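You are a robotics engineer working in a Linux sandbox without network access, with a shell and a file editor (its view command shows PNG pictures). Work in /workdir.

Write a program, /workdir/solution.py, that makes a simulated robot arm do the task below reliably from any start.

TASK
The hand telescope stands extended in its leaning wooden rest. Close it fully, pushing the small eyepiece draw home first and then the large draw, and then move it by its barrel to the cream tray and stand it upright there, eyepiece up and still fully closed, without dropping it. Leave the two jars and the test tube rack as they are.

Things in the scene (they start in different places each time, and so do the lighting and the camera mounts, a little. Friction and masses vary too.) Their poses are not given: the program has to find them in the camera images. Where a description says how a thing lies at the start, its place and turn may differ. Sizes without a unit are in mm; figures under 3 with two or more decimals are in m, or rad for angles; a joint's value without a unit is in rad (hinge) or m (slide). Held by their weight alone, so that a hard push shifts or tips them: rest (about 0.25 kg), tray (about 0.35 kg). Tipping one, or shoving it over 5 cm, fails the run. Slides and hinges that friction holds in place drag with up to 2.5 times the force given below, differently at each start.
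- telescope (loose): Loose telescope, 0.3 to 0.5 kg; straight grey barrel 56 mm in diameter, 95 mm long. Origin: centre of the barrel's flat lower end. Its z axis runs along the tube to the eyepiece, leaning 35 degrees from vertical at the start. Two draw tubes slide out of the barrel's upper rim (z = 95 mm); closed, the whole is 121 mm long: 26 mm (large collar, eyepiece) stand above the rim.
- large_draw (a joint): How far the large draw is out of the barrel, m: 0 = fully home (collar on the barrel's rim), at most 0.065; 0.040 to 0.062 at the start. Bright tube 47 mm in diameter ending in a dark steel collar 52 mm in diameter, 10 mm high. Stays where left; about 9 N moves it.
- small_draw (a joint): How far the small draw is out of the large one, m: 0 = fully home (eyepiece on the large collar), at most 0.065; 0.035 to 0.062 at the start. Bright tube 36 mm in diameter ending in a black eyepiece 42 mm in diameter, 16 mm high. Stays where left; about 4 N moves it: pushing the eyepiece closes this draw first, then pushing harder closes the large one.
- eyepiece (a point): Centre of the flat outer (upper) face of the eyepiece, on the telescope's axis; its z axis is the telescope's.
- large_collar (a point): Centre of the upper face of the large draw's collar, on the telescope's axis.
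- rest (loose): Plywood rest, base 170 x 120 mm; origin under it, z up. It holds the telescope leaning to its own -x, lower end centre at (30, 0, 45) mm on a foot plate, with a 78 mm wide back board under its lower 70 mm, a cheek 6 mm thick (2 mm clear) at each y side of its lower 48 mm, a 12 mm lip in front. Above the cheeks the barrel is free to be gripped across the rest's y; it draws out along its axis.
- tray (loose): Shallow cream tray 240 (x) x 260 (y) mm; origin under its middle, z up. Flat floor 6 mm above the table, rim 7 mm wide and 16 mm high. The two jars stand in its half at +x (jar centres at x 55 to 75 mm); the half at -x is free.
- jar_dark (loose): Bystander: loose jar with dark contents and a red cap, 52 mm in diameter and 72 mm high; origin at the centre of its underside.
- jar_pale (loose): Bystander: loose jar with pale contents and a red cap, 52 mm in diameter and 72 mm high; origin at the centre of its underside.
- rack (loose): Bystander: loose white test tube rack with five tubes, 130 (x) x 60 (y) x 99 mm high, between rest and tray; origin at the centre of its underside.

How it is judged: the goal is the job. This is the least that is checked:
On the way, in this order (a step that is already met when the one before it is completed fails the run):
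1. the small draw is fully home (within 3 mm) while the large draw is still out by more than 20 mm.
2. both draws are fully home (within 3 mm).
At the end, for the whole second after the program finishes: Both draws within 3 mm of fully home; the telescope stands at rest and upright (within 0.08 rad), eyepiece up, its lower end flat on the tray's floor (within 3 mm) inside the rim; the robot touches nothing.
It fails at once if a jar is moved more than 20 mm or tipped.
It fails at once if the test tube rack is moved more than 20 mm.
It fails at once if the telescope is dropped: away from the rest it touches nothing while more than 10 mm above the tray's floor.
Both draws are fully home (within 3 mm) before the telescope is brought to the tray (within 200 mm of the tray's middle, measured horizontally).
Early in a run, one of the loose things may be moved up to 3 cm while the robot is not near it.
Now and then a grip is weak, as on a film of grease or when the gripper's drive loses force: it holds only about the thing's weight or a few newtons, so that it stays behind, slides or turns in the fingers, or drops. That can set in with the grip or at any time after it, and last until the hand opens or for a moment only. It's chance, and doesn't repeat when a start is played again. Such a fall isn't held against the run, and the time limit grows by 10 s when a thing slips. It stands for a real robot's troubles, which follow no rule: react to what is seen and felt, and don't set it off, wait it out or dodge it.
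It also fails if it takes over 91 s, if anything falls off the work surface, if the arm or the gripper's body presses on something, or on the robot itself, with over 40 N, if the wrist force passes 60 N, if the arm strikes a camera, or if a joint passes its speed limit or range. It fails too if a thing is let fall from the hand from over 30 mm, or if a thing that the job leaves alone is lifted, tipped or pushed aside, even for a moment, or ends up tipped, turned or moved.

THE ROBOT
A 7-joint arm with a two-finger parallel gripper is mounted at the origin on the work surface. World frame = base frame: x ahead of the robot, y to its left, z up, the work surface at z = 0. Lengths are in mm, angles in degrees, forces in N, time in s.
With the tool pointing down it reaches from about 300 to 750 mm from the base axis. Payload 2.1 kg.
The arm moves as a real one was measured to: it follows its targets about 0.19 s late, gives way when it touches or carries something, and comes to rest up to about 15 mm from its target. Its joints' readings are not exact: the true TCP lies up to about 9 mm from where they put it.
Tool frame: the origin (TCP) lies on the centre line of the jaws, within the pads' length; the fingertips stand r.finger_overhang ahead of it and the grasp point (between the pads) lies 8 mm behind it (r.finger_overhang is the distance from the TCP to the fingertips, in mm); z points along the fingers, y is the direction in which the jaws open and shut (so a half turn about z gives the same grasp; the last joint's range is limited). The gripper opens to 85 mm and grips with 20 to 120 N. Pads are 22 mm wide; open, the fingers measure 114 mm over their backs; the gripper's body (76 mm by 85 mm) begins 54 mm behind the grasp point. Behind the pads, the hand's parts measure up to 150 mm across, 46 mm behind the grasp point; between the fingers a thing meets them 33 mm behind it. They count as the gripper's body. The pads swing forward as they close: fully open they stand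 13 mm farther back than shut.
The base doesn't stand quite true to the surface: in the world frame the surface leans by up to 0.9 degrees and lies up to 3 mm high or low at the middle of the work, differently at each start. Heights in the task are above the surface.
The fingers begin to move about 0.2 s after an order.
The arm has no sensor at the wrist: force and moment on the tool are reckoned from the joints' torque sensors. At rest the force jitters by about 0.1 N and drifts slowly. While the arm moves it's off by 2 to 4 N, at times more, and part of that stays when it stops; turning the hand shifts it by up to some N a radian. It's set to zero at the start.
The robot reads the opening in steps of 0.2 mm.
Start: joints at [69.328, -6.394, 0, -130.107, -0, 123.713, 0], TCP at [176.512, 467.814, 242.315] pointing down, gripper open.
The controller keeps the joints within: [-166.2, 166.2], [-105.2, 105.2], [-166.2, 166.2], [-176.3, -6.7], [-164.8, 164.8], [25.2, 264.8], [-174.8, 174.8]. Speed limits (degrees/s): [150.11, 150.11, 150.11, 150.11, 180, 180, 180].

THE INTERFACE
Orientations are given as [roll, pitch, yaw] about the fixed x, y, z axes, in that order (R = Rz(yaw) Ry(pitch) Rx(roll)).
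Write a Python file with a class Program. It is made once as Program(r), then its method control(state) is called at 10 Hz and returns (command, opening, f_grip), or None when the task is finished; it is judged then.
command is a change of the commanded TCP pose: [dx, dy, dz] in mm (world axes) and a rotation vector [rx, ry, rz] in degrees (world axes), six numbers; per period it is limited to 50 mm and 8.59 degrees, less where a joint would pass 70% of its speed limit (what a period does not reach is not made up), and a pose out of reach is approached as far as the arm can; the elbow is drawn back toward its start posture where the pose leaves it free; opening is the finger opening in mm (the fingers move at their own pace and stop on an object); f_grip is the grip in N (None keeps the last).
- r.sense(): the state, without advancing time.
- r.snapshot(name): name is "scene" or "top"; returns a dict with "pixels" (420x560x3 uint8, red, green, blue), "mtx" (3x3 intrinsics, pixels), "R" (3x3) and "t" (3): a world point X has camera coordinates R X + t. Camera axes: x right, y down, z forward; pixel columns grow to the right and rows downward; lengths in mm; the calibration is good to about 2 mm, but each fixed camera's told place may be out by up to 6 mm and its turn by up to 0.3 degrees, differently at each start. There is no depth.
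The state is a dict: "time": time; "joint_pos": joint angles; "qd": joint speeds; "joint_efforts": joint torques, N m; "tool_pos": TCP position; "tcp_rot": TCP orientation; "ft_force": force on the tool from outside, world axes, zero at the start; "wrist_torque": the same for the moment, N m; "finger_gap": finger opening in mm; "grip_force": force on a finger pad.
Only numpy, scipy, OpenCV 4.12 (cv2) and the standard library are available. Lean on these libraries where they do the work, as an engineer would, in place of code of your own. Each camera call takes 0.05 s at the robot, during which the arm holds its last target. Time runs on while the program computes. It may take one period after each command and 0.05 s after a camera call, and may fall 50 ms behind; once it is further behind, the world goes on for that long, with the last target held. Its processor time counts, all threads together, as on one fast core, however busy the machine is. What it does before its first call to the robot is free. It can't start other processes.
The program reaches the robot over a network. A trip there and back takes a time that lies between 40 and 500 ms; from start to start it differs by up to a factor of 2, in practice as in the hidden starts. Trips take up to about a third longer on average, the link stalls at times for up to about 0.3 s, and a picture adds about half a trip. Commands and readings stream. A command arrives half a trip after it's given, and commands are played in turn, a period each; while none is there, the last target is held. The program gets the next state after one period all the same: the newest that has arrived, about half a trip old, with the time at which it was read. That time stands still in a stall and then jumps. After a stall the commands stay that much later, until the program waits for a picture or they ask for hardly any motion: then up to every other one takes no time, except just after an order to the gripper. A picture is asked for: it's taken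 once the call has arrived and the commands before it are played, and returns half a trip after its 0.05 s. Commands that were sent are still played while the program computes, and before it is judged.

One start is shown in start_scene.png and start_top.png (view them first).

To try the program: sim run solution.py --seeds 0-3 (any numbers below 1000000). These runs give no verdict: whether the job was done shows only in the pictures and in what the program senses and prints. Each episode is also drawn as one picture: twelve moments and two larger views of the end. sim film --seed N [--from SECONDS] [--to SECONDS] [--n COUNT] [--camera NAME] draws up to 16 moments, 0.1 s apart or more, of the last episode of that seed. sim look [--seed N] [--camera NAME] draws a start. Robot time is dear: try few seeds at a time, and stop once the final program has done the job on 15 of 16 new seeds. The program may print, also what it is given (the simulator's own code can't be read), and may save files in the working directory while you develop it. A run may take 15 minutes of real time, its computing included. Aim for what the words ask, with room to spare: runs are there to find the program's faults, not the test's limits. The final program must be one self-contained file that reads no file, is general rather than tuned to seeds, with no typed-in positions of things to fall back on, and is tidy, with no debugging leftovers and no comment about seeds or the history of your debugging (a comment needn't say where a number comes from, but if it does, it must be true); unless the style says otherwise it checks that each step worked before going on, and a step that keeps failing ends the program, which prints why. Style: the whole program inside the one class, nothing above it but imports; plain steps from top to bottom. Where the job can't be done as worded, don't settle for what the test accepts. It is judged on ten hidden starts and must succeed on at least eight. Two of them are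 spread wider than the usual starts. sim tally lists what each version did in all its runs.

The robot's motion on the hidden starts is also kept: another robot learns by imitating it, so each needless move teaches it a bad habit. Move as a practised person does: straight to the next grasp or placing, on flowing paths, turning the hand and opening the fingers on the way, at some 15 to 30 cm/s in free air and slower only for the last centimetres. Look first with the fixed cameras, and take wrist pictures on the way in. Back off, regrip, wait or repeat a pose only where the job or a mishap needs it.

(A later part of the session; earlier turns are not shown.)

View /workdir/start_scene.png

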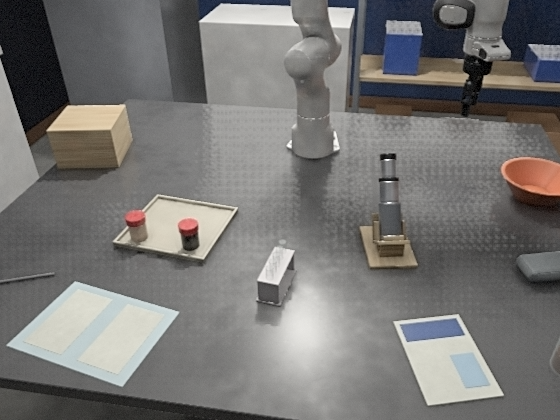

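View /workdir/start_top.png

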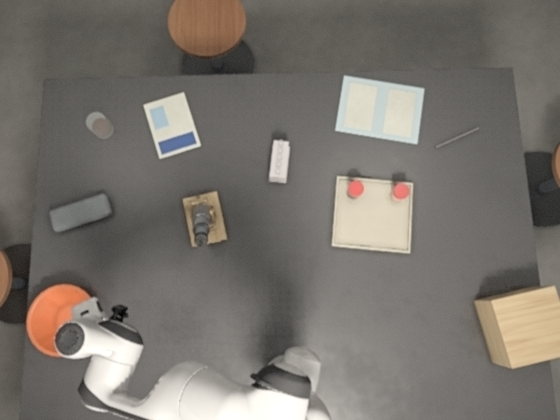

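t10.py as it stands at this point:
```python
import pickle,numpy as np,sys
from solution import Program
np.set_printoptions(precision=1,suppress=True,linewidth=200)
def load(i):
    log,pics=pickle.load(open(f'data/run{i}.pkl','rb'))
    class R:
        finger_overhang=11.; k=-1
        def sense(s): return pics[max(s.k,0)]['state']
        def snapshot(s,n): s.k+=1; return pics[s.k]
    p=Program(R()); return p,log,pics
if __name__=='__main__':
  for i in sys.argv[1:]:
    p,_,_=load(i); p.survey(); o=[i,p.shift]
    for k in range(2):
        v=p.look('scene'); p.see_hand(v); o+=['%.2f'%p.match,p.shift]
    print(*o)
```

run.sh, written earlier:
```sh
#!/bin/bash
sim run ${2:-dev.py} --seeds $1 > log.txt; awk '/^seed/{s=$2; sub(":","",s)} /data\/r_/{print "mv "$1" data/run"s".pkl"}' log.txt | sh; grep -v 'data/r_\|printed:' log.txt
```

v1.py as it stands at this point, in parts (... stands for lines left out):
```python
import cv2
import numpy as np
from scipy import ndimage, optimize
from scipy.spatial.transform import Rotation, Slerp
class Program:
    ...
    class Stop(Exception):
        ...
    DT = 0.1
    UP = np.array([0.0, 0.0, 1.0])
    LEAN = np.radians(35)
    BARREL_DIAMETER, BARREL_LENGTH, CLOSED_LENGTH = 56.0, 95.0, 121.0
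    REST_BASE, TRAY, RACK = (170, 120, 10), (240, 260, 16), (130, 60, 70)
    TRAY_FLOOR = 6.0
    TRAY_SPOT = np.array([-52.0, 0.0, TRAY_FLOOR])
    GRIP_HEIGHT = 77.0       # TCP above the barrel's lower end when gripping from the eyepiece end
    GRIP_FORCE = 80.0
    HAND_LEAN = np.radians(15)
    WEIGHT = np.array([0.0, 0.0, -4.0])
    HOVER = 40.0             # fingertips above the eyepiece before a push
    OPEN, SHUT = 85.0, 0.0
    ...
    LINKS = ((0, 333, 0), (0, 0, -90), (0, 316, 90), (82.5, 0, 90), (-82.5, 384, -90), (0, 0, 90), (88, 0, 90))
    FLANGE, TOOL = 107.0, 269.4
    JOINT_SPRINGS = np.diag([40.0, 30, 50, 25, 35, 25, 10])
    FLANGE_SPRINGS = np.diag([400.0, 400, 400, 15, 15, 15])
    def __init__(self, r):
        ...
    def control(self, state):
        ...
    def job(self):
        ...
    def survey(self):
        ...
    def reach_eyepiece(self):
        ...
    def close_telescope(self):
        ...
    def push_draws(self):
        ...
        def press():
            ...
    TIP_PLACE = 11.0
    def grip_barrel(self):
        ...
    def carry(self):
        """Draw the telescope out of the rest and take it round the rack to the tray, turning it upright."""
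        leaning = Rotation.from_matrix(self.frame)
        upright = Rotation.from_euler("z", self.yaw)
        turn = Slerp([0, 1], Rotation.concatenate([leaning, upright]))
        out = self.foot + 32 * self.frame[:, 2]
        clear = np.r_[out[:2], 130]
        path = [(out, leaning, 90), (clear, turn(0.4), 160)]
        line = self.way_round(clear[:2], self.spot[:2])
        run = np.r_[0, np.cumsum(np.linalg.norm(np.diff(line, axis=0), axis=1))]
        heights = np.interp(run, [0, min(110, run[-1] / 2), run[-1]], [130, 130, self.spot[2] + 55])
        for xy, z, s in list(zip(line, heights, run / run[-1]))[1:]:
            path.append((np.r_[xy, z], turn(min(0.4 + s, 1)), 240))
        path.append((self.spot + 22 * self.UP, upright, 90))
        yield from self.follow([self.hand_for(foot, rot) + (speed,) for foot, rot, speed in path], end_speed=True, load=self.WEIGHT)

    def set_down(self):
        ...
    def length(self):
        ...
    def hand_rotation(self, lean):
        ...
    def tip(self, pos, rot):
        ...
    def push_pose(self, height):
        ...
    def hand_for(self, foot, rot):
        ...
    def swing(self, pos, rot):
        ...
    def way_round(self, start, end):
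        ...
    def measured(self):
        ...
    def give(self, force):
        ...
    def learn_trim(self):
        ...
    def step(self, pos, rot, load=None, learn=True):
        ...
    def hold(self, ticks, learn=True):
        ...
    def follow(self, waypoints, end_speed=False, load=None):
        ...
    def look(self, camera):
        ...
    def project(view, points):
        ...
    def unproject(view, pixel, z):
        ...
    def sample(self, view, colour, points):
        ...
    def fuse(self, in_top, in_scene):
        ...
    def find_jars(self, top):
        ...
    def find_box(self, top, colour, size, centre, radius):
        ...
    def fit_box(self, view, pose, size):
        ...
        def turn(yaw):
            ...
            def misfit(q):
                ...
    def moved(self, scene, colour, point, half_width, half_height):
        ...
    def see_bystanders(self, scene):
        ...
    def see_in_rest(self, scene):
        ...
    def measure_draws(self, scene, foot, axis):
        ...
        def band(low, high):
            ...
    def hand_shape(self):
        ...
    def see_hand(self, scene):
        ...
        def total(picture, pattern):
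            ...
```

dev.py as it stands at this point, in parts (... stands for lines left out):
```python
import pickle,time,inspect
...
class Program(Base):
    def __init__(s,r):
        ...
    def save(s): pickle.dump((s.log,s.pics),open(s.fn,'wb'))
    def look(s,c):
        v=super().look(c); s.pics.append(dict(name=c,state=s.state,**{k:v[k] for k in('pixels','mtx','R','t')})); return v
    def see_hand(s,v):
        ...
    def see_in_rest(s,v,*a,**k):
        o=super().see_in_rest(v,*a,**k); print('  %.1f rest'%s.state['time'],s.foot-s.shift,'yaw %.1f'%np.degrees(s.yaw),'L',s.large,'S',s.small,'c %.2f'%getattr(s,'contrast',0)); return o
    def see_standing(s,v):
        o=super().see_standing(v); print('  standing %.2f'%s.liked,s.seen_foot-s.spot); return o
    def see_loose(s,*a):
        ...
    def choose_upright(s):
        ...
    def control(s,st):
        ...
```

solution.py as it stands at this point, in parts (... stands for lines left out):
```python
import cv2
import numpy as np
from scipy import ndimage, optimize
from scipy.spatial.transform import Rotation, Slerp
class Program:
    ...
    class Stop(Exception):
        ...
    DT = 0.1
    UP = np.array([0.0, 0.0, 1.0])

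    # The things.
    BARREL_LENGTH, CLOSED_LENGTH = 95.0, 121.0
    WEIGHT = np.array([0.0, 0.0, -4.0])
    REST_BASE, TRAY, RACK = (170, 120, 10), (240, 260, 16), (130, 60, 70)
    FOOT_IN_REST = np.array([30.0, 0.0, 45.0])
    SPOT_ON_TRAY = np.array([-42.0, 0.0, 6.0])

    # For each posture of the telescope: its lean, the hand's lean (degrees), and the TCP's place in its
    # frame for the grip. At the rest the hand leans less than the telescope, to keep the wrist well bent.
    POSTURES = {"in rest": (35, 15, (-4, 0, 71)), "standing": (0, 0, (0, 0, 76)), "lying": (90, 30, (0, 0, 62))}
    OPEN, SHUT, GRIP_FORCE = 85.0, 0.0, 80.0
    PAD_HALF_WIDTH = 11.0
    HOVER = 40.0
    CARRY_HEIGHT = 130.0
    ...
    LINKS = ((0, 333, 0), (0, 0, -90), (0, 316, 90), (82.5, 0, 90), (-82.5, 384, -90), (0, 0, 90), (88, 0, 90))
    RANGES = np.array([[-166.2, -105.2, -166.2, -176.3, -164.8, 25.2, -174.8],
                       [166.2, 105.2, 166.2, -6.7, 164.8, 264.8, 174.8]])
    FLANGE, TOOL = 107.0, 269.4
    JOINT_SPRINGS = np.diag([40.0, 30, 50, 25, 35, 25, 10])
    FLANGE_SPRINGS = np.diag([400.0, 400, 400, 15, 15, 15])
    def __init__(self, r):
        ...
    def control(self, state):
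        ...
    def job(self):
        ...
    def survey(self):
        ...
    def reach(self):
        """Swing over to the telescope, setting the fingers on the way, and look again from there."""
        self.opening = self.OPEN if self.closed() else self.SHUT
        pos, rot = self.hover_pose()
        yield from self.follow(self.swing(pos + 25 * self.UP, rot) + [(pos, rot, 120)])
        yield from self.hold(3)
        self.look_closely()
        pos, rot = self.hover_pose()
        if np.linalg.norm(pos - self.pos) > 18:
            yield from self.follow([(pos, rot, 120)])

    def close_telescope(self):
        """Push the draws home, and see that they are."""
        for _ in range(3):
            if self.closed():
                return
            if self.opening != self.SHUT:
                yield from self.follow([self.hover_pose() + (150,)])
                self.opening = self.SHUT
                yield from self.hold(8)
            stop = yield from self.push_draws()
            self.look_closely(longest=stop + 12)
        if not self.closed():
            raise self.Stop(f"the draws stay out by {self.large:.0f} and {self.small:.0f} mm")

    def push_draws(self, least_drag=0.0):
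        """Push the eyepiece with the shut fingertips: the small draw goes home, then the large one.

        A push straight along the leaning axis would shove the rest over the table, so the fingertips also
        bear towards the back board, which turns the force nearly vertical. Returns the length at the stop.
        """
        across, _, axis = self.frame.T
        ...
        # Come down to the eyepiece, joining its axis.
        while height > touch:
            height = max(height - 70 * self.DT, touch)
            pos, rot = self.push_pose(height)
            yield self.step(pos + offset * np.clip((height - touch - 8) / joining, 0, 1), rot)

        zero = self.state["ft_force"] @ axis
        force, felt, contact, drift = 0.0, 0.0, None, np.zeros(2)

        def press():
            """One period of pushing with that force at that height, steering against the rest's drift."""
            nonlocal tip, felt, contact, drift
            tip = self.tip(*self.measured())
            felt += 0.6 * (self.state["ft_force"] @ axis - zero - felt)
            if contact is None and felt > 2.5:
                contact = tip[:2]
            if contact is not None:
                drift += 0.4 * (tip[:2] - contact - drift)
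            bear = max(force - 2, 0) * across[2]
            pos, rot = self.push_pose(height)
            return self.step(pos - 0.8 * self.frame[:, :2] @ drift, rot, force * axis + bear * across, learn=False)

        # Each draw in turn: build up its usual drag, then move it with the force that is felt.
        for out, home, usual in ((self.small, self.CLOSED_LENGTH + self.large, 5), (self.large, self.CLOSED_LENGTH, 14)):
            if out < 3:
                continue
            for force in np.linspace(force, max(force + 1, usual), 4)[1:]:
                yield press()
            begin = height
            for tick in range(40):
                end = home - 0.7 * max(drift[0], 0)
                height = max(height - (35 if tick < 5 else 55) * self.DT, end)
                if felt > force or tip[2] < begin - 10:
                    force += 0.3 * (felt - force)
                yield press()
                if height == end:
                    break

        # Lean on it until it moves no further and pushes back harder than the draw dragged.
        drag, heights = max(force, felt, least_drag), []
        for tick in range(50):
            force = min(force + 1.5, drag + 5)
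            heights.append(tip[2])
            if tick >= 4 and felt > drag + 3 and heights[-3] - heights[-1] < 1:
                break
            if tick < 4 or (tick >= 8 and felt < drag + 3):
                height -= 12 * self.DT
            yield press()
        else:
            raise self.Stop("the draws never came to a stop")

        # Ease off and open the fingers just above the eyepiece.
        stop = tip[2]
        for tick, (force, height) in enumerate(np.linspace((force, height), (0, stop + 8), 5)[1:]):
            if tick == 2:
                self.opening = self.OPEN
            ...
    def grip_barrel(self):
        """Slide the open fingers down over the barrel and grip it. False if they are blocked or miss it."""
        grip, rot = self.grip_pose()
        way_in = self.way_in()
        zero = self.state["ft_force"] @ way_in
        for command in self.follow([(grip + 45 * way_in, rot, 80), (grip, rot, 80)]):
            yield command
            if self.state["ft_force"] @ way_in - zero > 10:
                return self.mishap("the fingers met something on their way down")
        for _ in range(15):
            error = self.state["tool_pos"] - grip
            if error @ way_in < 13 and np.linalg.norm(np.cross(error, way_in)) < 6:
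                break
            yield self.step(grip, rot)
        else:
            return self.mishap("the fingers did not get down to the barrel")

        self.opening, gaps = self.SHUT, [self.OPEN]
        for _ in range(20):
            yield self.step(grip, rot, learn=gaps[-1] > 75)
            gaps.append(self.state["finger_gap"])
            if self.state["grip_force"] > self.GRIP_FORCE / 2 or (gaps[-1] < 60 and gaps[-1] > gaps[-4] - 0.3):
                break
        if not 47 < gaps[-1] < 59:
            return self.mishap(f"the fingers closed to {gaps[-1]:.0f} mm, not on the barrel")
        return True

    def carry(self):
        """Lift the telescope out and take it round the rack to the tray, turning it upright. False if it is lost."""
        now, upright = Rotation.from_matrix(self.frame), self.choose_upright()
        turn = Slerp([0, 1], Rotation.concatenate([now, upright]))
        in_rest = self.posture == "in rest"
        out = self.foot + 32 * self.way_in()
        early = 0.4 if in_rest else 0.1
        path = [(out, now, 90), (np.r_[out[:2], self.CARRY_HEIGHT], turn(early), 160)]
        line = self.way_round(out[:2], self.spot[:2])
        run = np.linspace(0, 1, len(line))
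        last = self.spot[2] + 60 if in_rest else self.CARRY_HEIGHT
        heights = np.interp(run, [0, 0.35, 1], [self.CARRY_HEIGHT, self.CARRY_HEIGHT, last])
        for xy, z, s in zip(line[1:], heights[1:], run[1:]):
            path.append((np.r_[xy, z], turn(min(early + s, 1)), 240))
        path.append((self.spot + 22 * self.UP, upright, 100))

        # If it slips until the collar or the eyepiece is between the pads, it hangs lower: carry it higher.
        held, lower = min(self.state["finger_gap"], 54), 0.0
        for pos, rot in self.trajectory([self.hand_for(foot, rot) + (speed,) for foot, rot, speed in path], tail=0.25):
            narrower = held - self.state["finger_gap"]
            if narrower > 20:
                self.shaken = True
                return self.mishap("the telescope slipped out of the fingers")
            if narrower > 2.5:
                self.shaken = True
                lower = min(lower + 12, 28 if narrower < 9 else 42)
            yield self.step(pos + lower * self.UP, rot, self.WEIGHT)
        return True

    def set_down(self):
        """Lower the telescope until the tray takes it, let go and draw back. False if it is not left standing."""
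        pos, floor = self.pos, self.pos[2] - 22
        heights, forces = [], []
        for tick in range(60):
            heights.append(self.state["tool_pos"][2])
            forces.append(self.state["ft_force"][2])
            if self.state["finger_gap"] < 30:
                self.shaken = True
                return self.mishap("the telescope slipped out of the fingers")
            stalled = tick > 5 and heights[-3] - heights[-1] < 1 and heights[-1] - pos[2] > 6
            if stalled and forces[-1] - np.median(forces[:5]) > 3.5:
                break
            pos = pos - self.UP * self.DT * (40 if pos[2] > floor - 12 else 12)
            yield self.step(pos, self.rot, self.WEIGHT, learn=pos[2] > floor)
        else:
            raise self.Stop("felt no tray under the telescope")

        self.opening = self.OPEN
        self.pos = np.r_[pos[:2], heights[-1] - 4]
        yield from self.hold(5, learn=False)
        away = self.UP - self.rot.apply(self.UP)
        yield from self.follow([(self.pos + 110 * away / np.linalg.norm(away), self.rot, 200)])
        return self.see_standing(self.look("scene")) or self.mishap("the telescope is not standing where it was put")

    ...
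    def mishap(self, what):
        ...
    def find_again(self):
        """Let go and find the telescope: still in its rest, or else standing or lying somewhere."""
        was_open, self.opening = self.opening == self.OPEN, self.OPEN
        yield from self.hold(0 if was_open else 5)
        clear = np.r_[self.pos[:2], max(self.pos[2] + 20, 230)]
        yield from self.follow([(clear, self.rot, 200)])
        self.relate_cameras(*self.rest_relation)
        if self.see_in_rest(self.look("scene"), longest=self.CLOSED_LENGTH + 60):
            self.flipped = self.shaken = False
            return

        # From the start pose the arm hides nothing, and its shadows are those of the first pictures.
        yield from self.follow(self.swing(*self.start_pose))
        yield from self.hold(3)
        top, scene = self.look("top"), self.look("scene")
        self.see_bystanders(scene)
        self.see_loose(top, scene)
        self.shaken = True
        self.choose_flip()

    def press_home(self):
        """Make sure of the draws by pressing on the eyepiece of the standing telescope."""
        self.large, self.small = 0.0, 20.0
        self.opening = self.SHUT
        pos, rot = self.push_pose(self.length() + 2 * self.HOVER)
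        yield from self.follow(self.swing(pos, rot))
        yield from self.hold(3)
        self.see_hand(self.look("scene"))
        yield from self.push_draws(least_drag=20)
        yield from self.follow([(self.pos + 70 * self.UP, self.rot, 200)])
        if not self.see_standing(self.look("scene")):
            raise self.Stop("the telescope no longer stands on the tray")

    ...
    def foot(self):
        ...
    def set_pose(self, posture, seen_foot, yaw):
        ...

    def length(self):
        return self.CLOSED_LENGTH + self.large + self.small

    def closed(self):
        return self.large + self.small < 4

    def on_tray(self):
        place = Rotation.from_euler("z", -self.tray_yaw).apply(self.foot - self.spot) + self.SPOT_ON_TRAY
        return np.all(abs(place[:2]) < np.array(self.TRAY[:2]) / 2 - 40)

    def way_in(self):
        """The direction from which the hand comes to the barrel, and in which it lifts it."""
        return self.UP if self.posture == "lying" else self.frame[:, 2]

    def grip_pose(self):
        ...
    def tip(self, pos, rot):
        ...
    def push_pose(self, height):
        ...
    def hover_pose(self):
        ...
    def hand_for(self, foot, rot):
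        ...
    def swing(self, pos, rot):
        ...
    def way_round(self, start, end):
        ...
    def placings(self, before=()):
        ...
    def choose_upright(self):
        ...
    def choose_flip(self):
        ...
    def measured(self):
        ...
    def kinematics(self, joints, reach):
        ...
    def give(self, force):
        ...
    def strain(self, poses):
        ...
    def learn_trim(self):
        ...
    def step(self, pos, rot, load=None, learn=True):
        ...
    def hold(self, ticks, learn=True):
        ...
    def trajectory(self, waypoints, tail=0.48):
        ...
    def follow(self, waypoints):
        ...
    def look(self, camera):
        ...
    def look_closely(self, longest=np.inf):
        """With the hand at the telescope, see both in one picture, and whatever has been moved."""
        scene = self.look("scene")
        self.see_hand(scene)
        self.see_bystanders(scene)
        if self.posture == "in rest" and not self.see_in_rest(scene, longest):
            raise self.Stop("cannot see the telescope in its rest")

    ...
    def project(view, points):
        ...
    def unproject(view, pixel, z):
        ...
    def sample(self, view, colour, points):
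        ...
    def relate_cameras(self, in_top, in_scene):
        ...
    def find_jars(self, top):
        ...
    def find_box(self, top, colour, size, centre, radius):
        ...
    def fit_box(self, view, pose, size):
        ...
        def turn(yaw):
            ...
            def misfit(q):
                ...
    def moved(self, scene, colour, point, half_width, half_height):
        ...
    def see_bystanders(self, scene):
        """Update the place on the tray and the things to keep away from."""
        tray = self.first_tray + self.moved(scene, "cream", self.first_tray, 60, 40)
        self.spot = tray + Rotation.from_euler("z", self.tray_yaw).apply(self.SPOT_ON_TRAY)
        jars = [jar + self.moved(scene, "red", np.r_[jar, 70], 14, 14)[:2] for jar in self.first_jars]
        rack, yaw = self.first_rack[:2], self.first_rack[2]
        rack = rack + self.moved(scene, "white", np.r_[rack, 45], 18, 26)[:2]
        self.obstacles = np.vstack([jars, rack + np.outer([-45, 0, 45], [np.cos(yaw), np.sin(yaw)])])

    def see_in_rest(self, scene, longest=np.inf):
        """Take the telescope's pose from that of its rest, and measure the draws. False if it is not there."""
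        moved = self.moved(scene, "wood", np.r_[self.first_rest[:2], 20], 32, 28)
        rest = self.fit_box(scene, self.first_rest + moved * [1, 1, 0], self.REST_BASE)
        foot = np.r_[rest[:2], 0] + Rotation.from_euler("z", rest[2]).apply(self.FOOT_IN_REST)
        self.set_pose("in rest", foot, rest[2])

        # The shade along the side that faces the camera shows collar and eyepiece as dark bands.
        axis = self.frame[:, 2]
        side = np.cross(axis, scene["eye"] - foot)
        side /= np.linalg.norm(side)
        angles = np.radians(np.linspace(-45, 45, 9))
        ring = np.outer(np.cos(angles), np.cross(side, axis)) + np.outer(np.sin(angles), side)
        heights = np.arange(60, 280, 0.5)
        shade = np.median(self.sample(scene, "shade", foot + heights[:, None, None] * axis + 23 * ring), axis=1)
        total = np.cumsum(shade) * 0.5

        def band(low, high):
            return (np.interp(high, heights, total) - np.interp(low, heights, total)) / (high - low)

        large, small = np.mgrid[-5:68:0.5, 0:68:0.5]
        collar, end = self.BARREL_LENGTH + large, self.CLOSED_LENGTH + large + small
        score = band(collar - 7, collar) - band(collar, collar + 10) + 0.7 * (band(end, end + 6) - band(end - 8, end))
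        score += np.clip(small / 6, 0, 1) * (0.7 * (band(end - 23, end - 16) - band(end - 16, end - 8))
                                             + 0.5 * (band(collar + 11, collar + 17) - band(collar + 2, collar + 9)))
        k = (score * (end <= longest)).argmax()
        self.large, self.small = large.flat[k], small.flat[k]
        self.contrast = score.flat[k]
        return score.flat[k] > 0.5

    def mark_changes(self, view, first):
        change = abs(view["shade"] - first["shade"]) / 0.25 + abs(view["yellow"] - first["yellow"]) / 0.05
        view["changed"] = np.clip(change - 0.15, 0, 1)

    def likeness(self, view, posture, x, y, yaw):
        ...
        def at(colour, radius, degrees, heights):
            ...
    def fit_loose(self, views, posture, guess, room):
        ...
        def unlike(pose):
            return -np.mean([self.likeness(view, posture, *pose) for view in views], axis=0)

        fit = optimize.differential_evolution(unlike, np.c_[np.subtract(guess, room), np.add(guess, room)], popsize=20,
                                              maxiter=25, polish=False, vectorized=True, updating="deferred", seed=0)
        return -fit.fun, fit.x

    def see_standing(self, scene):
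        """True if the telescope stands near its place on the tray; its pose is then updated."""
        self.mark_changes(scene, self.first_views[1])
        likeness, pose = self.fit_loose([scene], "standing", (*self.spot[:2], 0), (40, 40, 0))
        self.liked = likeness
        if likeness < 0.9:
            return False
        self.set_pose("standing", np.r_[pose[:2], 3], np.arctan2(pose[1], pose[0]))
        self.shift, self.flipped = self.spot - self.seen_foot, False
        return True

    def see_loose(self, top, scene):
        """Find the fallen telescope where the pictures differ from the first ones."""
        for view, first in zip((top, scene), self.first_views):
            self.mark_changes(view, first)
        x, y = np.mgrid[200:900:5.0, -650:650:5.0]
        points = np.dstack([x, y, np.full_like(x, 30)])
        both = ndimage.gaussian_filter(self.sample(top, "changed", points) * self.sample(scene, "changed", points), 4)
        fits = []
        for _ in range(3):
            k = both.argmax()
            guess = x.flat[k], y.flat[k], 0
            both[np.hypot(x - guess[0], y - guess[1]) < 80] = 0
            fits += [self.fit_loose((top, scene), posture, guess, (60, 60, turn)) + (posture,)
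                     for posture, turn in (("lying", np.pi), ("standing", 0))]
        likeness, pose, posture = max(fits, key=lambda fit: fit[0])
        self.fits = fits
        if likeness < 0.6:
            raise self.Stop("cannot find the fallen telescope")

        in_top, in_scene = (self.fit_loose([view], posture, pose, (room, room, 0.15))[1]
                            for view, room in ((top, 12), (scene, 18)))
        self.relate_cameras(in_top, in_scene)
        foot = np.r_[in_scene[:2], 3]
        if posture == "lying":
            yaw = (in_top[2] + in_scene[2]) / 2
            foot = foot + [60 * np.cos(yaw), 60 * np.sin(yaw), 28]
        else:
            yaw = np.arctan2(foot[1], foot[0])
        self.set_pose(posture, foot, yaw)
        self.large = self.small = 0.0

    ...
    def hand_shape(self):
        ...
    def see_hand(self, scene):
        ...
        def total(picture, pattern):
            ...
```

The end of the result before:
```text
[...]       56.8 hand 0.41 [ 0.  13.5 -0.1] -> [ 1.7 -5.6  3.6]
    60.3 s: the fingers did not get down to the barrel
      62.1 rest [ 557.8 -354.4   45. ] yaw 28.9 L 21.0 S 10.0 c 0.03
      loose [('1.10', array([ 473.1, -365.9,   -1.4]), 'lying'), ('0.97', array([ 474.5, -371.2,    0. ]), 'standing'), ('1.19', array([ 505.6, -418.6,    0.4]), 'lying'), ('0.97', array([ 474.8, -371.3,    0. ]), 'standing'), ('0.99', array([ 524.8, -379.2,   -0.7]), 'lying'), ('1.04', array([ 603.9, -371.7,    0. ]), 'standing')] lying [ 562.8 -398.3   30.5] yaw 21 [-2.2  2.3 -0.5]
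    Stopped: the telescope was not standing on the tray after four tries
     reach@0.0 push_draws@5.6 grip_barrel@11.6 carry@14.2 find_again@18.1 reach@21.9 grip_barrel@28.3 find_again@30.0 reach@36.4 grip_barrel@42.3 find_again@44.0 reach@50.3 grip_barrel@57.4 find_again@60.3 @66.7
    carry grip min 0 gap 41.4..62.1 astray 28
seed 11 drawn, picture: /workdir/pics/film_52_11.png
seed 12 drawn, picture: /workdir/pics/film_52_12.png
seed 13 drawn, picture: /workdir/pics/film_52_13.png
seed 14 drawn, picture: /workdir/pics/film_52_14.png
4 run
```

```bash
cd /workdir; cat > t14.py <<'E'
import pickle,sys,cv2,numpy as np
rows=[]
for s in sys.argv[1:]:
    log,pics=pickle.load(open(f'data/run{s}.pkl','rb'))
    k=[i for i,p in enumerate(pics) if p['name']=='top'][1]
    rows.append(np.hstack([pics[k]['pixels'][110:350,120:480],pics[k+1]['pixels'][90:330,80:440]]))
cv2.imwrite('all.png',cv2.resize(np.vstack(rows)[:,:,::-1],None,fx=2.2,fy=2.2,interpolation=cv2.INTER_CUBIC))
E
python3 t14.py 12 13 14
```

View /workdir/all.png

View /workdir/pics/film_52_12.png

View /workdir/pics/film_52_13.png

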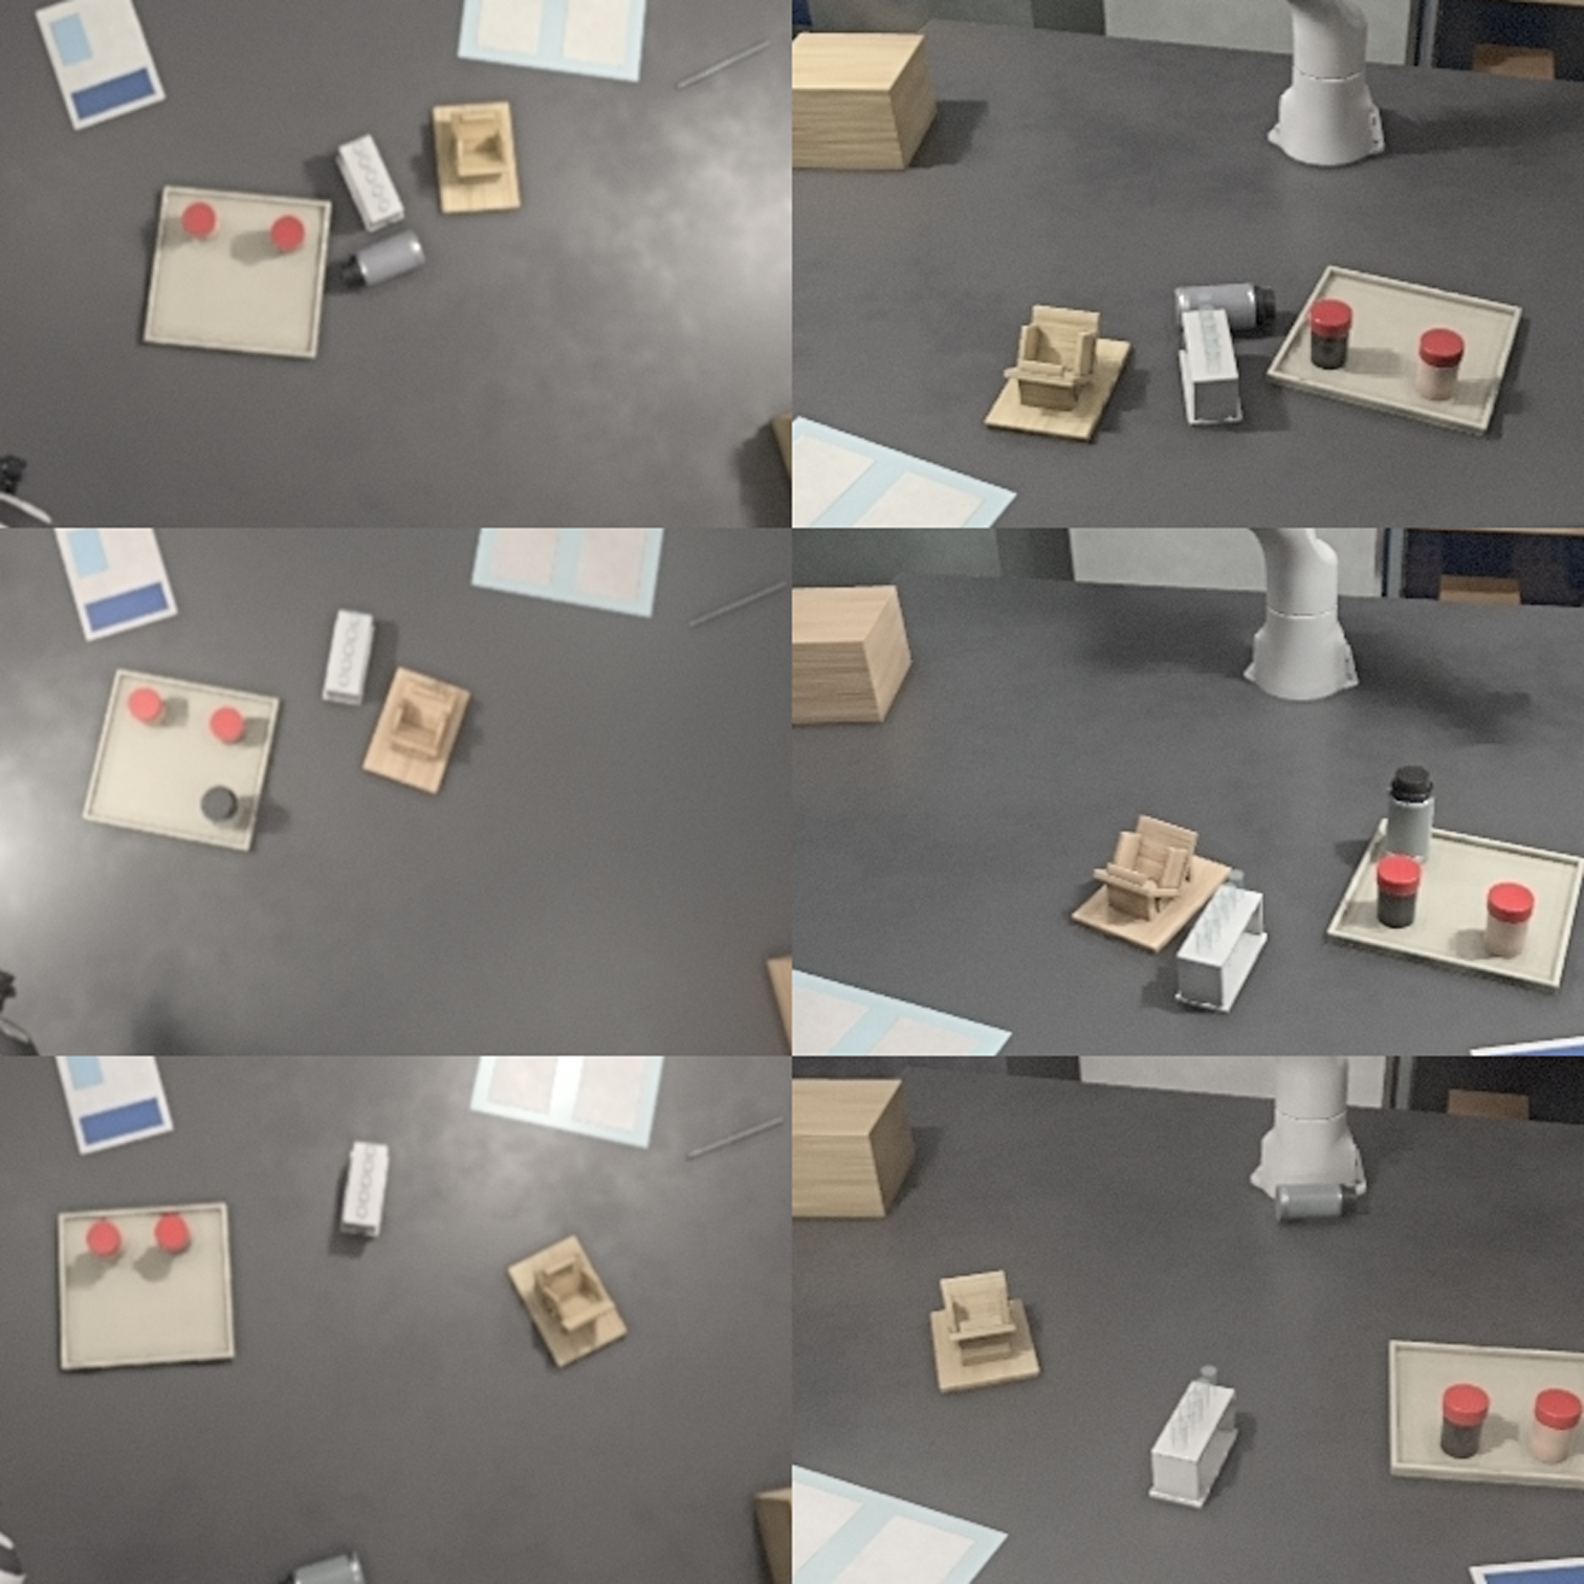

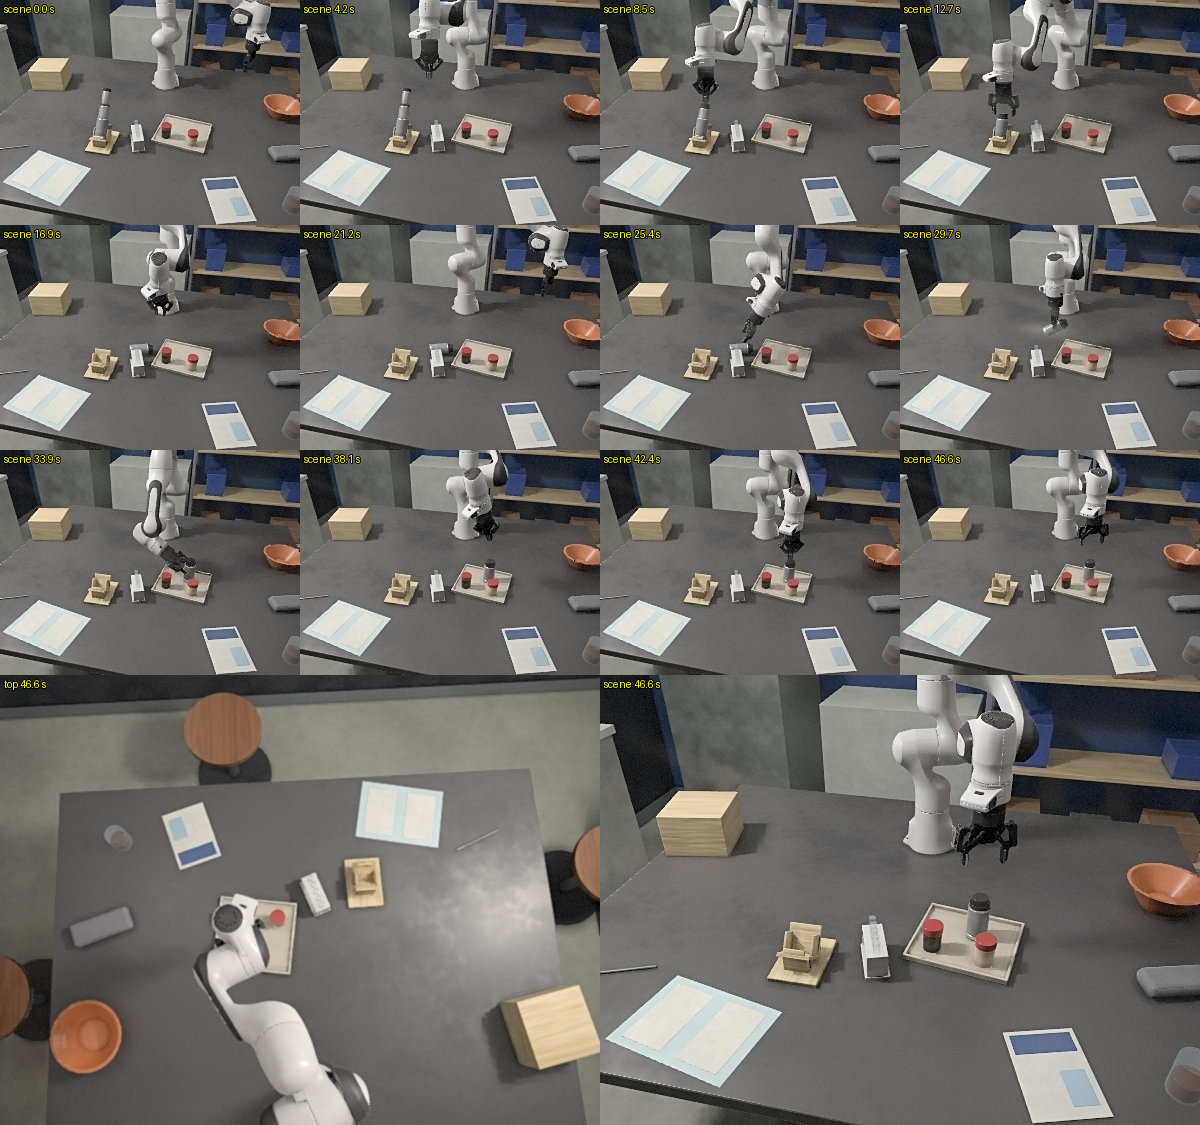

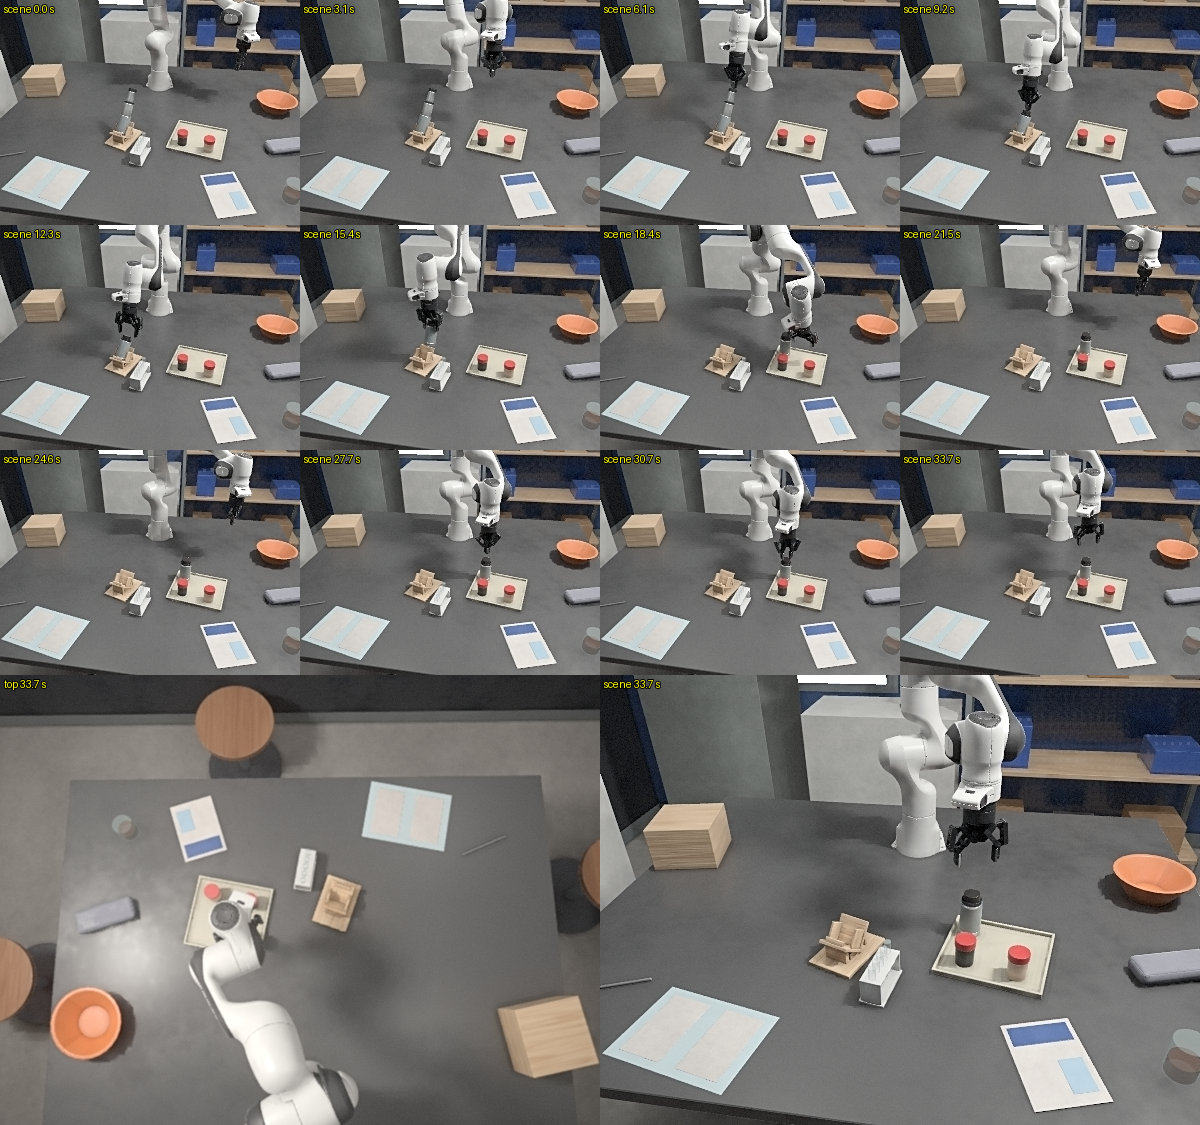

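```bash
cd /workdir; python3 - <<'E'
s=open('solution.py').read()
def sub(a,b,c=1):
    global s
    assert s.count(a)==c,(a,s.count(a))
    s=s.replace(a,b)
def cut(a,b,new):
    global s
    i=s.index(a); j=s.index(b,i) if b else len(s); s=s[:i]+new+s[j:]

cut("        pos, rot = self.hover_pose()\n        yield from self.follow(self.swing","        yield from self.hold(3)","""        pos, rot = self.hover_pose()
        if np.linalg.norm(pos - self.pos) > 30:
            yield from self.follow(self.swing(pos + 25 * self.UP, rot) + [(pos, rot, 120)])
""")
# push: drag from the samples after which the tip still moved
sub("force, felt, contact, drift = 0.0, 0.0, None, np.zeros(2)\n","force, felt, contact, drift = 0.0, 0.0, None, np.zeros(2)\n        record = []    # (height of the fingertips, force felt) in each period\n")
sub("            if contact is None and felt > 2.5:","            record.append((tip[2], felt))\n            if contact is None and felt > 2.5:")
cut("        drag, heights = max(force, felt, least_drag), []","        else:\n            raise self.Stop(\"the draws never","""        for tick in range(60):
            drag = max([least_drag] + [f for (h, f), (later, _) in zip(record, record[1:]) if h - later > 0.7])
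            force = min(force + 1.5, max(drag, 9) + 6)
            if tick >= 4 and felt > drag + 3.5 and record[-3][0] - tip[2] < 0.7:
                break
            if tick < 4 or (tick >= 8 and felt < drag + 3.5):
                height -= 12 * self.DT
            yield press()
""")
sub("def push_draws(self, least_drag=0.0)","def push_draws(self, least_drag=9.0)")
sub("max(drag, 9) + 6","drag + 6")
sub("least_drag=20","least_drag=19")
cut("        self.opening, gaps = self.SHUT","    def carry",'''        for _ in range(3):
            self.opening, gaps = self.SHUT, [self.OPEN] * 4
            for _ in range(20):
                yield self.step(grip, rot, learn=gaps[-1] > 75)
                gaps.append(self.state["finger_gap"])
                if self.firm() or (gaps[-1] < 60 and gaps[-1] > gaps[-4] - 0.3):
                    break
            if not 47 < gaps[-1] < 59:
                return self.mishap(f"the fingers closed to {gaps[-1]:.0f} mm, not on the barrel")
            if self.firm():
                return True
            self.mishap("the grip is weak")
            self.opening = self.OPEN
            yield from self.hold(8, learn=False)
        return False

''')
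cut("        run = np.linspace(0, 1, len(line))","        path.append((self.spot + 22",'''        run = np.r_[0, np.cumsum(np.linalg.norm(np.diff(line, axis=0), axis=1))]
        low = self.spot[2] + 58 if in_rest else self.CARRY_HEIGHT
        heights = np.interp(run, [90, 260], [self.CARRY_HEIGHT, low])
        turned = np.interp(run, [0, 120 if in_rest else max(run[-1], 1)], [early, 1])
        path += [(np.r_[xy, z], turn(share), 240) for xy, z, share in zip(line[1:], heights[1:], turned[1:])]
''')
sub('''        for pos, rot in self.trajectory([self.hand_for(foot, rot) + (speed,) for foot, rot, speed in path], tail=0.25):
''','''        poses = self.trajectory([self.hand_for(foot, rot) + (speed,) for foot, rot, speed in path], tail=0.25)
        for tick, (pos, rot) in enumerate(poses):
            if tick < 5 and not self.firm():
                yield from self.follow([self.grip_pose() + (80,)])
                return self.mishap("the grip went weak as the lift began")
''')
sub('''        return self.see_standing(self.look("scene")) or self.mishap("the telescope is not standing where it was put")''',
'''        if not self.see_standing(self.look("scene"), self.spot):
            return self.mishap("the telescope is not standing where it was put")
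        self.shift = self.spot - self.seen_foot
        return True''')
sub('''if not self.see_standing(self.look("scene")):
            raise''','''if not self.see_standing(self.look("scene"), self.seen_foot):
            raise''')
cut("        was_open, self.opening =","        self.relate_cameras(*self.rest_relation)",'''        if self.opening != self.OPEN:
            self.opening = self.OPEN
            yield from self.hold(5, learn=False)
        if np.linalg.norm(self.pos - self.grip_pose()[0]) < 60:
            yield from self.follow([self.hover_pose() + (150,)])
        else:
            yield from self.follow([(np.r_[self.pos[:2], max(self.pos[2] + 20, 230)], self.rot, 200)])
''')
sub("        yield from self.follow(self.swing(*self.start_pose))","        yield from self.follow(self.swing(*self.start_pose))")
sub("return self.large + self.small < 4","return self.large + self.small < 5")
sub('''    def on_tray(self):
        place = Rotation.from_euler("z", -self.tray_yaw).apply(self.foot - self.spot) + self.SPOT_ON_TRAY
        return np.all(abs(place[:2]) < np.array(self.TRAY[:2]) / 2 - 40)''','''    def firm(self):
        return self.state["grip_force"] > self.GRIP_FORCE / 2

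    def on_tray(self):
        place = Rotation.from_euler("z", -self.tray_yaw).apply(self.foot - self.tray)
        return np.all(abs(place[:2]) < np.array(self.TRAY[:2]) / 2 - 42)''')
sub("    SPOT_ON_TRAY = np.array([-42.0, 0.0, 6.0])","    SPOTS_ON_TRAY = [(-44.0, y, 6.0) for y in (0, 15, -15, 30, -30, 45, -45)]")
cut("        tray = self.first_tray + self.moved(","        rack, yaw =",'''        self.tray = self.first_tray + self.moved(scene, "cream", self.first_tray, 60, 40)
        jars = np.array([jar + self.moved(scene, "red", np.r_[jar, 70], 14, 14)[:2] for jar in self.first_jars])
        spots = self.tray + Rotation.from_euler("z", self.tray_yaw).apply(self.SPOTS_ON_TRAY)
        self.spot = max(spots, key=lambda spot: min(110, *np.linalg.norm(jars - spot[:2], axis=1)))
''')
sub("return score.flat[k] > 0.5","return score.flat[k] > 0.35")
sub('''        view["changed"] = np.clip(change - 0.15, 0, 1)''','''        view["changed"] = np.clip(change - 0.15, 0, 1) * (1 - view["wood"])''')
cut("    def see_standing","    def see_loose",'''    def set_loose(self, posture, x, y, yaw):
        if posture == "lying":
            self.set_pose(posture, np.array([x + 60 * np.cos(yaw), y + 60 * np.sin(yaw), 31]), yaw)
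        else:
            self.set_pose(posture, np.array([x, y, 3]), np.arctan2(y, x))

    def see_again(self, scene, posture, guess):
        """True if the loose telescope shows near a guess (x, y, yaw) of its middle; its pose is then updated."""
        self.mark_changes(scene, self.first_views[1])
        likeness, pose = self.fit_loose([scene], posture, guess, (45, 45, 0.2))
        self.liked = likeness
        if likeness > 1.1:
            self.set_loose(posture, *pose)
        return likeness > 1.1

''')
sub('self.see_standing(self.look("scene"), self.spot)','self.see_again(self.look("scene"), "standing", (*self.spot[:2], 0))')
sub('self.see_standing(self.look("scene"), self.seen_foot)','self.see_again(self.look("scene"), "standing", (*self.seen_foot[:2], 0))')
sub("        self.shift = self.spot - self.seen_foot\n","        self.shift, self.flipped = self.spot - self.seen_foot, False\n")
sub("x, y = np.mgrid[200:900:5.0, -650:650:5.0]","x, y = np.mgrid[250:900:5.0, -650:650:5.0]")
sub('''        if likeness < 0.6:
            raise self.Stop("cannot find the fallen telescope")''','''        if likeness < 1.1 or not 300 < np.hypot(*pose[:2]) < 780:
            raise self.Stop("cannot find the fallen telescope within reach")''')
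cut("        foot = np.r_[in_scene[:2], 3]\n","        self.large = self.small = 0.0","        self.set_loose(posture, *in_scene[:2], (in_top[2] + in_scene[2]) / 2)\n")
sub('''        if self.posture == "in rest" and not self.see_in_rest(scene, longest):
''','''        if self.posture != "in rest":
            self.see_again(scene, self.posture, (*(self.seen_foot + 60 * self.frame[:, 2])[:2], self.yaw))
        elif not self.see_in_rest(scene, longest):
''')
open('solution.py','w').write(s)
d=open('dev.py').read()
d=d.replace("""    def see_standing(s,v):
        o=super().see_standing(v); print('  standing %.2f'%s.liked,s.seen_foot-s.spot); return o""","""    def see_again(s,v,po,g):
        o=super().see_again(v,po,g); tr=s.fit_box(v,np.r_[s.tray[:2],s.tray_yaw],s.TRAY); print('  again',po,'%.2f'%s.liked,'in tray',Rotation.from_euler('z',-tr[2]).apply(s.seen_foot-np.r_[tr[:2],0])); return o
    def see_bystanders(s,v):
        super().see_bystanders(v); a=np.r_[s.tray,s.obstacles.ravel()]
        if hasattr(s,'_b') and abs(a-s._b).max()>5: print('  MOVED',a-s._b)
        s._b=a""")
d=d.replace("    def look(s,c):","    def survey(s):\n        super().survey(); s.see_bystanders(s.first_views[1])\n    def look(s,c):")
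open('dev.py','w').write(d)
E
cat > t15.py <<'E'
from t10 import *
for i in sys.argv[1:]:
    p,log,pics=load(i); p.survey()
    for k in [j for j,q in enumerate(pics) if q['name']=='top'][1:]:
        p.r.k=k-1; t,s=p.look('top'),p.look('scene')
        try: p.see_loose(t,s); print(i,p.posture,p.foot)
        except p.Stop as e: print(i,e)
        print([round(float(f[0]),2) for f in p.fits])
E
python3 t15.py 12 13 14; sim film --seed 14 --from 16.8 --to 22 --n 12 --camera scene
```

```bash
cd /workdir; ./run.sh 15-22 | grep -v drawn
```

```text
12 lying [ 513.5 -101.4   29.2]
[1.52, 0.74, 0.68, 0.67, 1.51, 0.73]
13 standing [467.3 198.5   4.6]
[0.96, 1.58, 0.64, 0.51, 0.84, 0.68]
14 cannot find the fallen telescope within reach
[0.74, 0.57, 0.61, 0.36, 0.64, 0.52]
14 cannot find the fallen telescope within reach
[0.74, 0.55, 0.74, 0.53, 0.64, 0.51]
14 cannot find the fallen telescope within reach
[0.99, 0.68, 1.02, 0.93, 0.72, 0.43]
14 cannot find the fallen telescope within reach
[1.02, 0.71, 1.05, 0.97, 0.77, 0.43]
picture: /workdir/pics/part_5_14.png
```

```text
seed 15: ran (20.54 s, 0.23 s of it while the program computed)
  peaks (forces smoothed over 0.04 s; joint_speed as a share of its limit): {'wrist_N': 19.99, 'joint_speed': 0.32}
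      0.7 rest [652.6 182.9  45. ] yaw -17.9 L 50.0 S 60.5 c 1.44
      3.7 hand 0.43 [-1.2  1.1 -0.2] -> [-0.7 -4.6 -0.9]
      3.7 rest [652.8 182.9  45. ] yaw -17.8 L 50.0 S 61.0 c 1.44
      10.0 hand 0.58 [-0.7 -4.6 -0.9] -> [-2.3 -5.7  0.5]
      10.0 rest [652.9 182.9  45. ] yaw -18.0 L 0.5 S 0.0 c 0.83
      turn 0 flip False
      again standing 1.98 in tray [-68.7  18.    3. ]
    The telescope stands closed on the tray.
     reach@0.0 push_draws@3.3 grip_barrel@9.5 carry@12.4 set_down@15.6 @18.6
    carry grip min 86 gap 53.8..53.8 astray 11
seed 16: ran (21.73 s, 0.27 s of it while the program computed)
  peaks (forces smoothed over 0.04 s; joint_speed as a share of its limit): {'wrist_N': 22.26, 'joint_speed': 0.37}
      0.6 rest [ 605.9 -210.    45. ] yaw -1.6 L 51.5 S 45.5 c 1.56
      5.1 hand 0.58 [-1.7 -7.7 -0.4] -> [ -4.6 -11.    3. ]
      5.1 rest [ 606.1 -210.3   45. ] yaw -1.7 L 51.5 S 45.5 c 1.54
      11.3 hand 0.68 [ -4.6 -11.    3. ] -> [ -5.  -13.    3.2]
      11.3 rest [ 607.  -210.1   45. ] yaw -1.8 L 0.0 S 0.0 c 1.19
      turn 0 flip False
      again standing 1.95 in tray [-57.4   4.5   3. ]
    The telescope stands closed on the tray.
     reach@0.0 push_draws@4.7 grip_barrel@10.8 carry@13.6 set_down@17.2 @19.9
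    carry grip min 85 gap 54.2..54.2 astray 8
seed 17: ran (20.04 s, 0.3 s of it while the program computed)
  peaks (forces smoothed over 0.04 s; joint_speed as a share of its limit): {'wrist_N': 19.61, 'joint_speed': 0.39}
      0.8 rest [568.9 190.3  45. ] yaw 8.5 L 53.0 S 46.5 c 1.61
      3.9 hand 0.50 [-3.1  4.2 -0.5] -> [-2.4 -0.9 -1.2]
      3.9 rest [569.2 190.1  45. ] yaw 8.3 L 53.0 S 46.5 c 1.69
      10.2 hand 0.53 [-2.4 -0.9 -1.2] -> [-5.5 -2.1  1.4]
      10.2 rest [570.2 190.1  45. ] yaw 8.1 L 0.0 S 0.0 c 1.11
      turn 0 flip False
      again standing 1.72 in tray [-61.9  28.7   3. ]
    The telescope stands closed on the tray.
     reach@0.0 push_draws@3.4 grip_barrel@9.6 carry@12.6 set_down@15.3 @18.0
    carry grip min 85 gap 54.0..54.0 astray 8
seed 18: ran (22.23 s, 0.4 s of it while the program computed)
  peaks (forces smoothed over 0.04 s; joint_speed as a share of its limit): {'wrist_N': 19.67, 'joint_speed': 0.42}
      0.7 rest [ 664.9 -210.1   45. ] yaw -19.5 L 59.0 S 34.0 c 1.62
      5.4 hand 0.65 [-1.1 -1.7 -0.3] -> [ -1.7 -12.2   2.7]
      5.4 rest [ 663.3 -211.7   45. ] yaw -19.8 L 58.0 S 35.0 c 1.80
      11.5 hand 0.51 [ -1.7 -12.2   2.7] -> [ -4.9 -11.4   4.5]
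      11.5 rest [ 666.6 -211.1   45. ] yaw -19.7 L 1.0 S 0.0 c 1.30
      turn 0 flip False
      again standing 1.91 in tray [-65.5   8.    3. ]
    The telescope stands closed on the tray.
     reach@0.0 push_draws@4.8 grip_barrel@11.0 carry@13.8 set_down@17.5 @20.3
    carry grip min 86 gap 54.0..54.0 astray 12
seed 19: ran (23.24 s, 0.3 s of it while the program computed)
  peaks (forces smoothed over 0.04 s; joint_speed as a share of its limit): {'wrist_N': 19.18, 'joint_speed': 0.4}
      0.8 rest [ 599.7 -345.8   45. ] yaw -47.8 L 59.5 S 47.5 c 2.02
      5.6 hand 0.45 [9.5 6.8 2. ] -> [11.2 -1.2  3.4]
      5.6 rest [ 599.7 -345.9   45. ] yaw -47.7 L 59.0 S 48.0 c 2.28
      11.9 hand 0.37 [11.2 -1.2  3.4] -> [12.8 -2.9  2.4]
      11.9 rest [ 600.7 -346.9   45. ] yaw -48.2 L 2.0 S 0.0 c 1.26
      turn 0 flip False
      again standing 2.11 in tray [-59.7  22.    3. ]
    The telescope stands closed on the tray.
     reach@0.0 push_draws@5.0 grip_barrel@11.5 carry@14.4 set_down@18.4 @21.2
    carry grip min 84 gap 53.4..53.4 astray 14
seed 20: ran (20.81 s, 0.32 s of it while the program computed)
  peaks (forces smoothed over 0.04 s; joint_speed as a share of its limit): {'wrist_N': 24.89, 'joint_speed': 0.39}
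      0.7 rest [ 558.9 -167.    45. ] yaw -11.0 L 54.0 S 38.5 c 1.98
      5.0 hand 0.56 [ 2.9 -2.4  0.6] -> [ 4.7 -2.6 -0.7]
      5.0 rest [ 559.1 -166.9   45. ] yaw -10.8 L 54.0 S 38.5 c 1.99
      10.8 hand 0.63 [ 4.7 -2.6 -0.7] -> [ 1.4 -2.2  1.8]
      10.8 rest [ 560.1 -167.1   45. ] yaw -10.9 L 1.0 S 0.0 c 1.29
      turn 0 flip False
      again standing 1.83 in tray [-59.7   1.3   3. ]
    The telescope stands closed on the tray.
     reach@0.0 push_draws@4.5 grip_barrel@10.4 carry@13.1 set_down@16.0 @18.9
    carry grip min 67 gap 54.0..54.4 astray 7
seed 21: ran (19.29 s, 0.24 s of it while the program computed)
  peaks (forces smoothed over 0.04 s; joint_speed as a share of its limit): {'wrist_N': 21.95, 'joint_speed': 0.25}
      0.5 rest [652.9 202.6  45. ] yaw -39.7 L 51.0 S 35.0 c 1.21
      3.8 hand 0.56 [9.6 3.6 2.2] -> [12.1 -3.7  0.5]
      3.8 rest [651.8 202.4  45. ] yaw -39.9 L 51.0 S 34.0 c 1.19
      9.4 hand 0.41 [12.1 -3.7  0.5] -> [11.5 -3.3  1.2]
      9.4 rest [652.  202.5  45. ] yaw -39.9 L 0.5 S 0.0 c 0.83
      turn 0 flip False
      again standing 2.03 in tray [-70.7   6.2   3. ]
    The telescope stands closed on the tray.
     reach@0.0 push_draws@3.5 grip_barrel@9.1 carry@11.5 set_down@14.7 @17.5
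    carry grip min 85 gap 54.0..54.0 astray 8
seed 22: ran (21.25 s, 0.47 s of it while the program computed)
  peaks (forces smoothed over 0.04 s; joint_speed as a share of its limit): {'wrist_N': 21.92, 'joint_speed': 0.34}
      0.7 rest [ 613.6 -123.5   45. ] yaw 18.2 L 41.5 S 48.5 c 0.89
      5.5 hand 0.32 [ 4.6 -2.7  0.9] -> [ 6.5 -6.9  0.7]
      5.5 rest [ 613.4 -123.3   45. ] yaw 18.3 L 41.5 S 49.0 c 0.87
      11.4 hand 0.36 [ 6.5 -6.9  0.7] -> [ 2.6 -8.7  3.8]
      11.4 rest [ 615.  -123.4   45. ] yaw 18.4 L 1.0 S 0.0 c 0.56
      turn 0 flip False
      again standing 1.72 in tray [-63.3   2.2   3. ]
    The telescope stands closed on the tray.
     reach@0.0 push_draws@4.7 grip_barrel@10.9 carry@13.7 set_down@16.4 @19.2
    carry grip min 85 gap 53.8..53.8 astray 8
8 run
```

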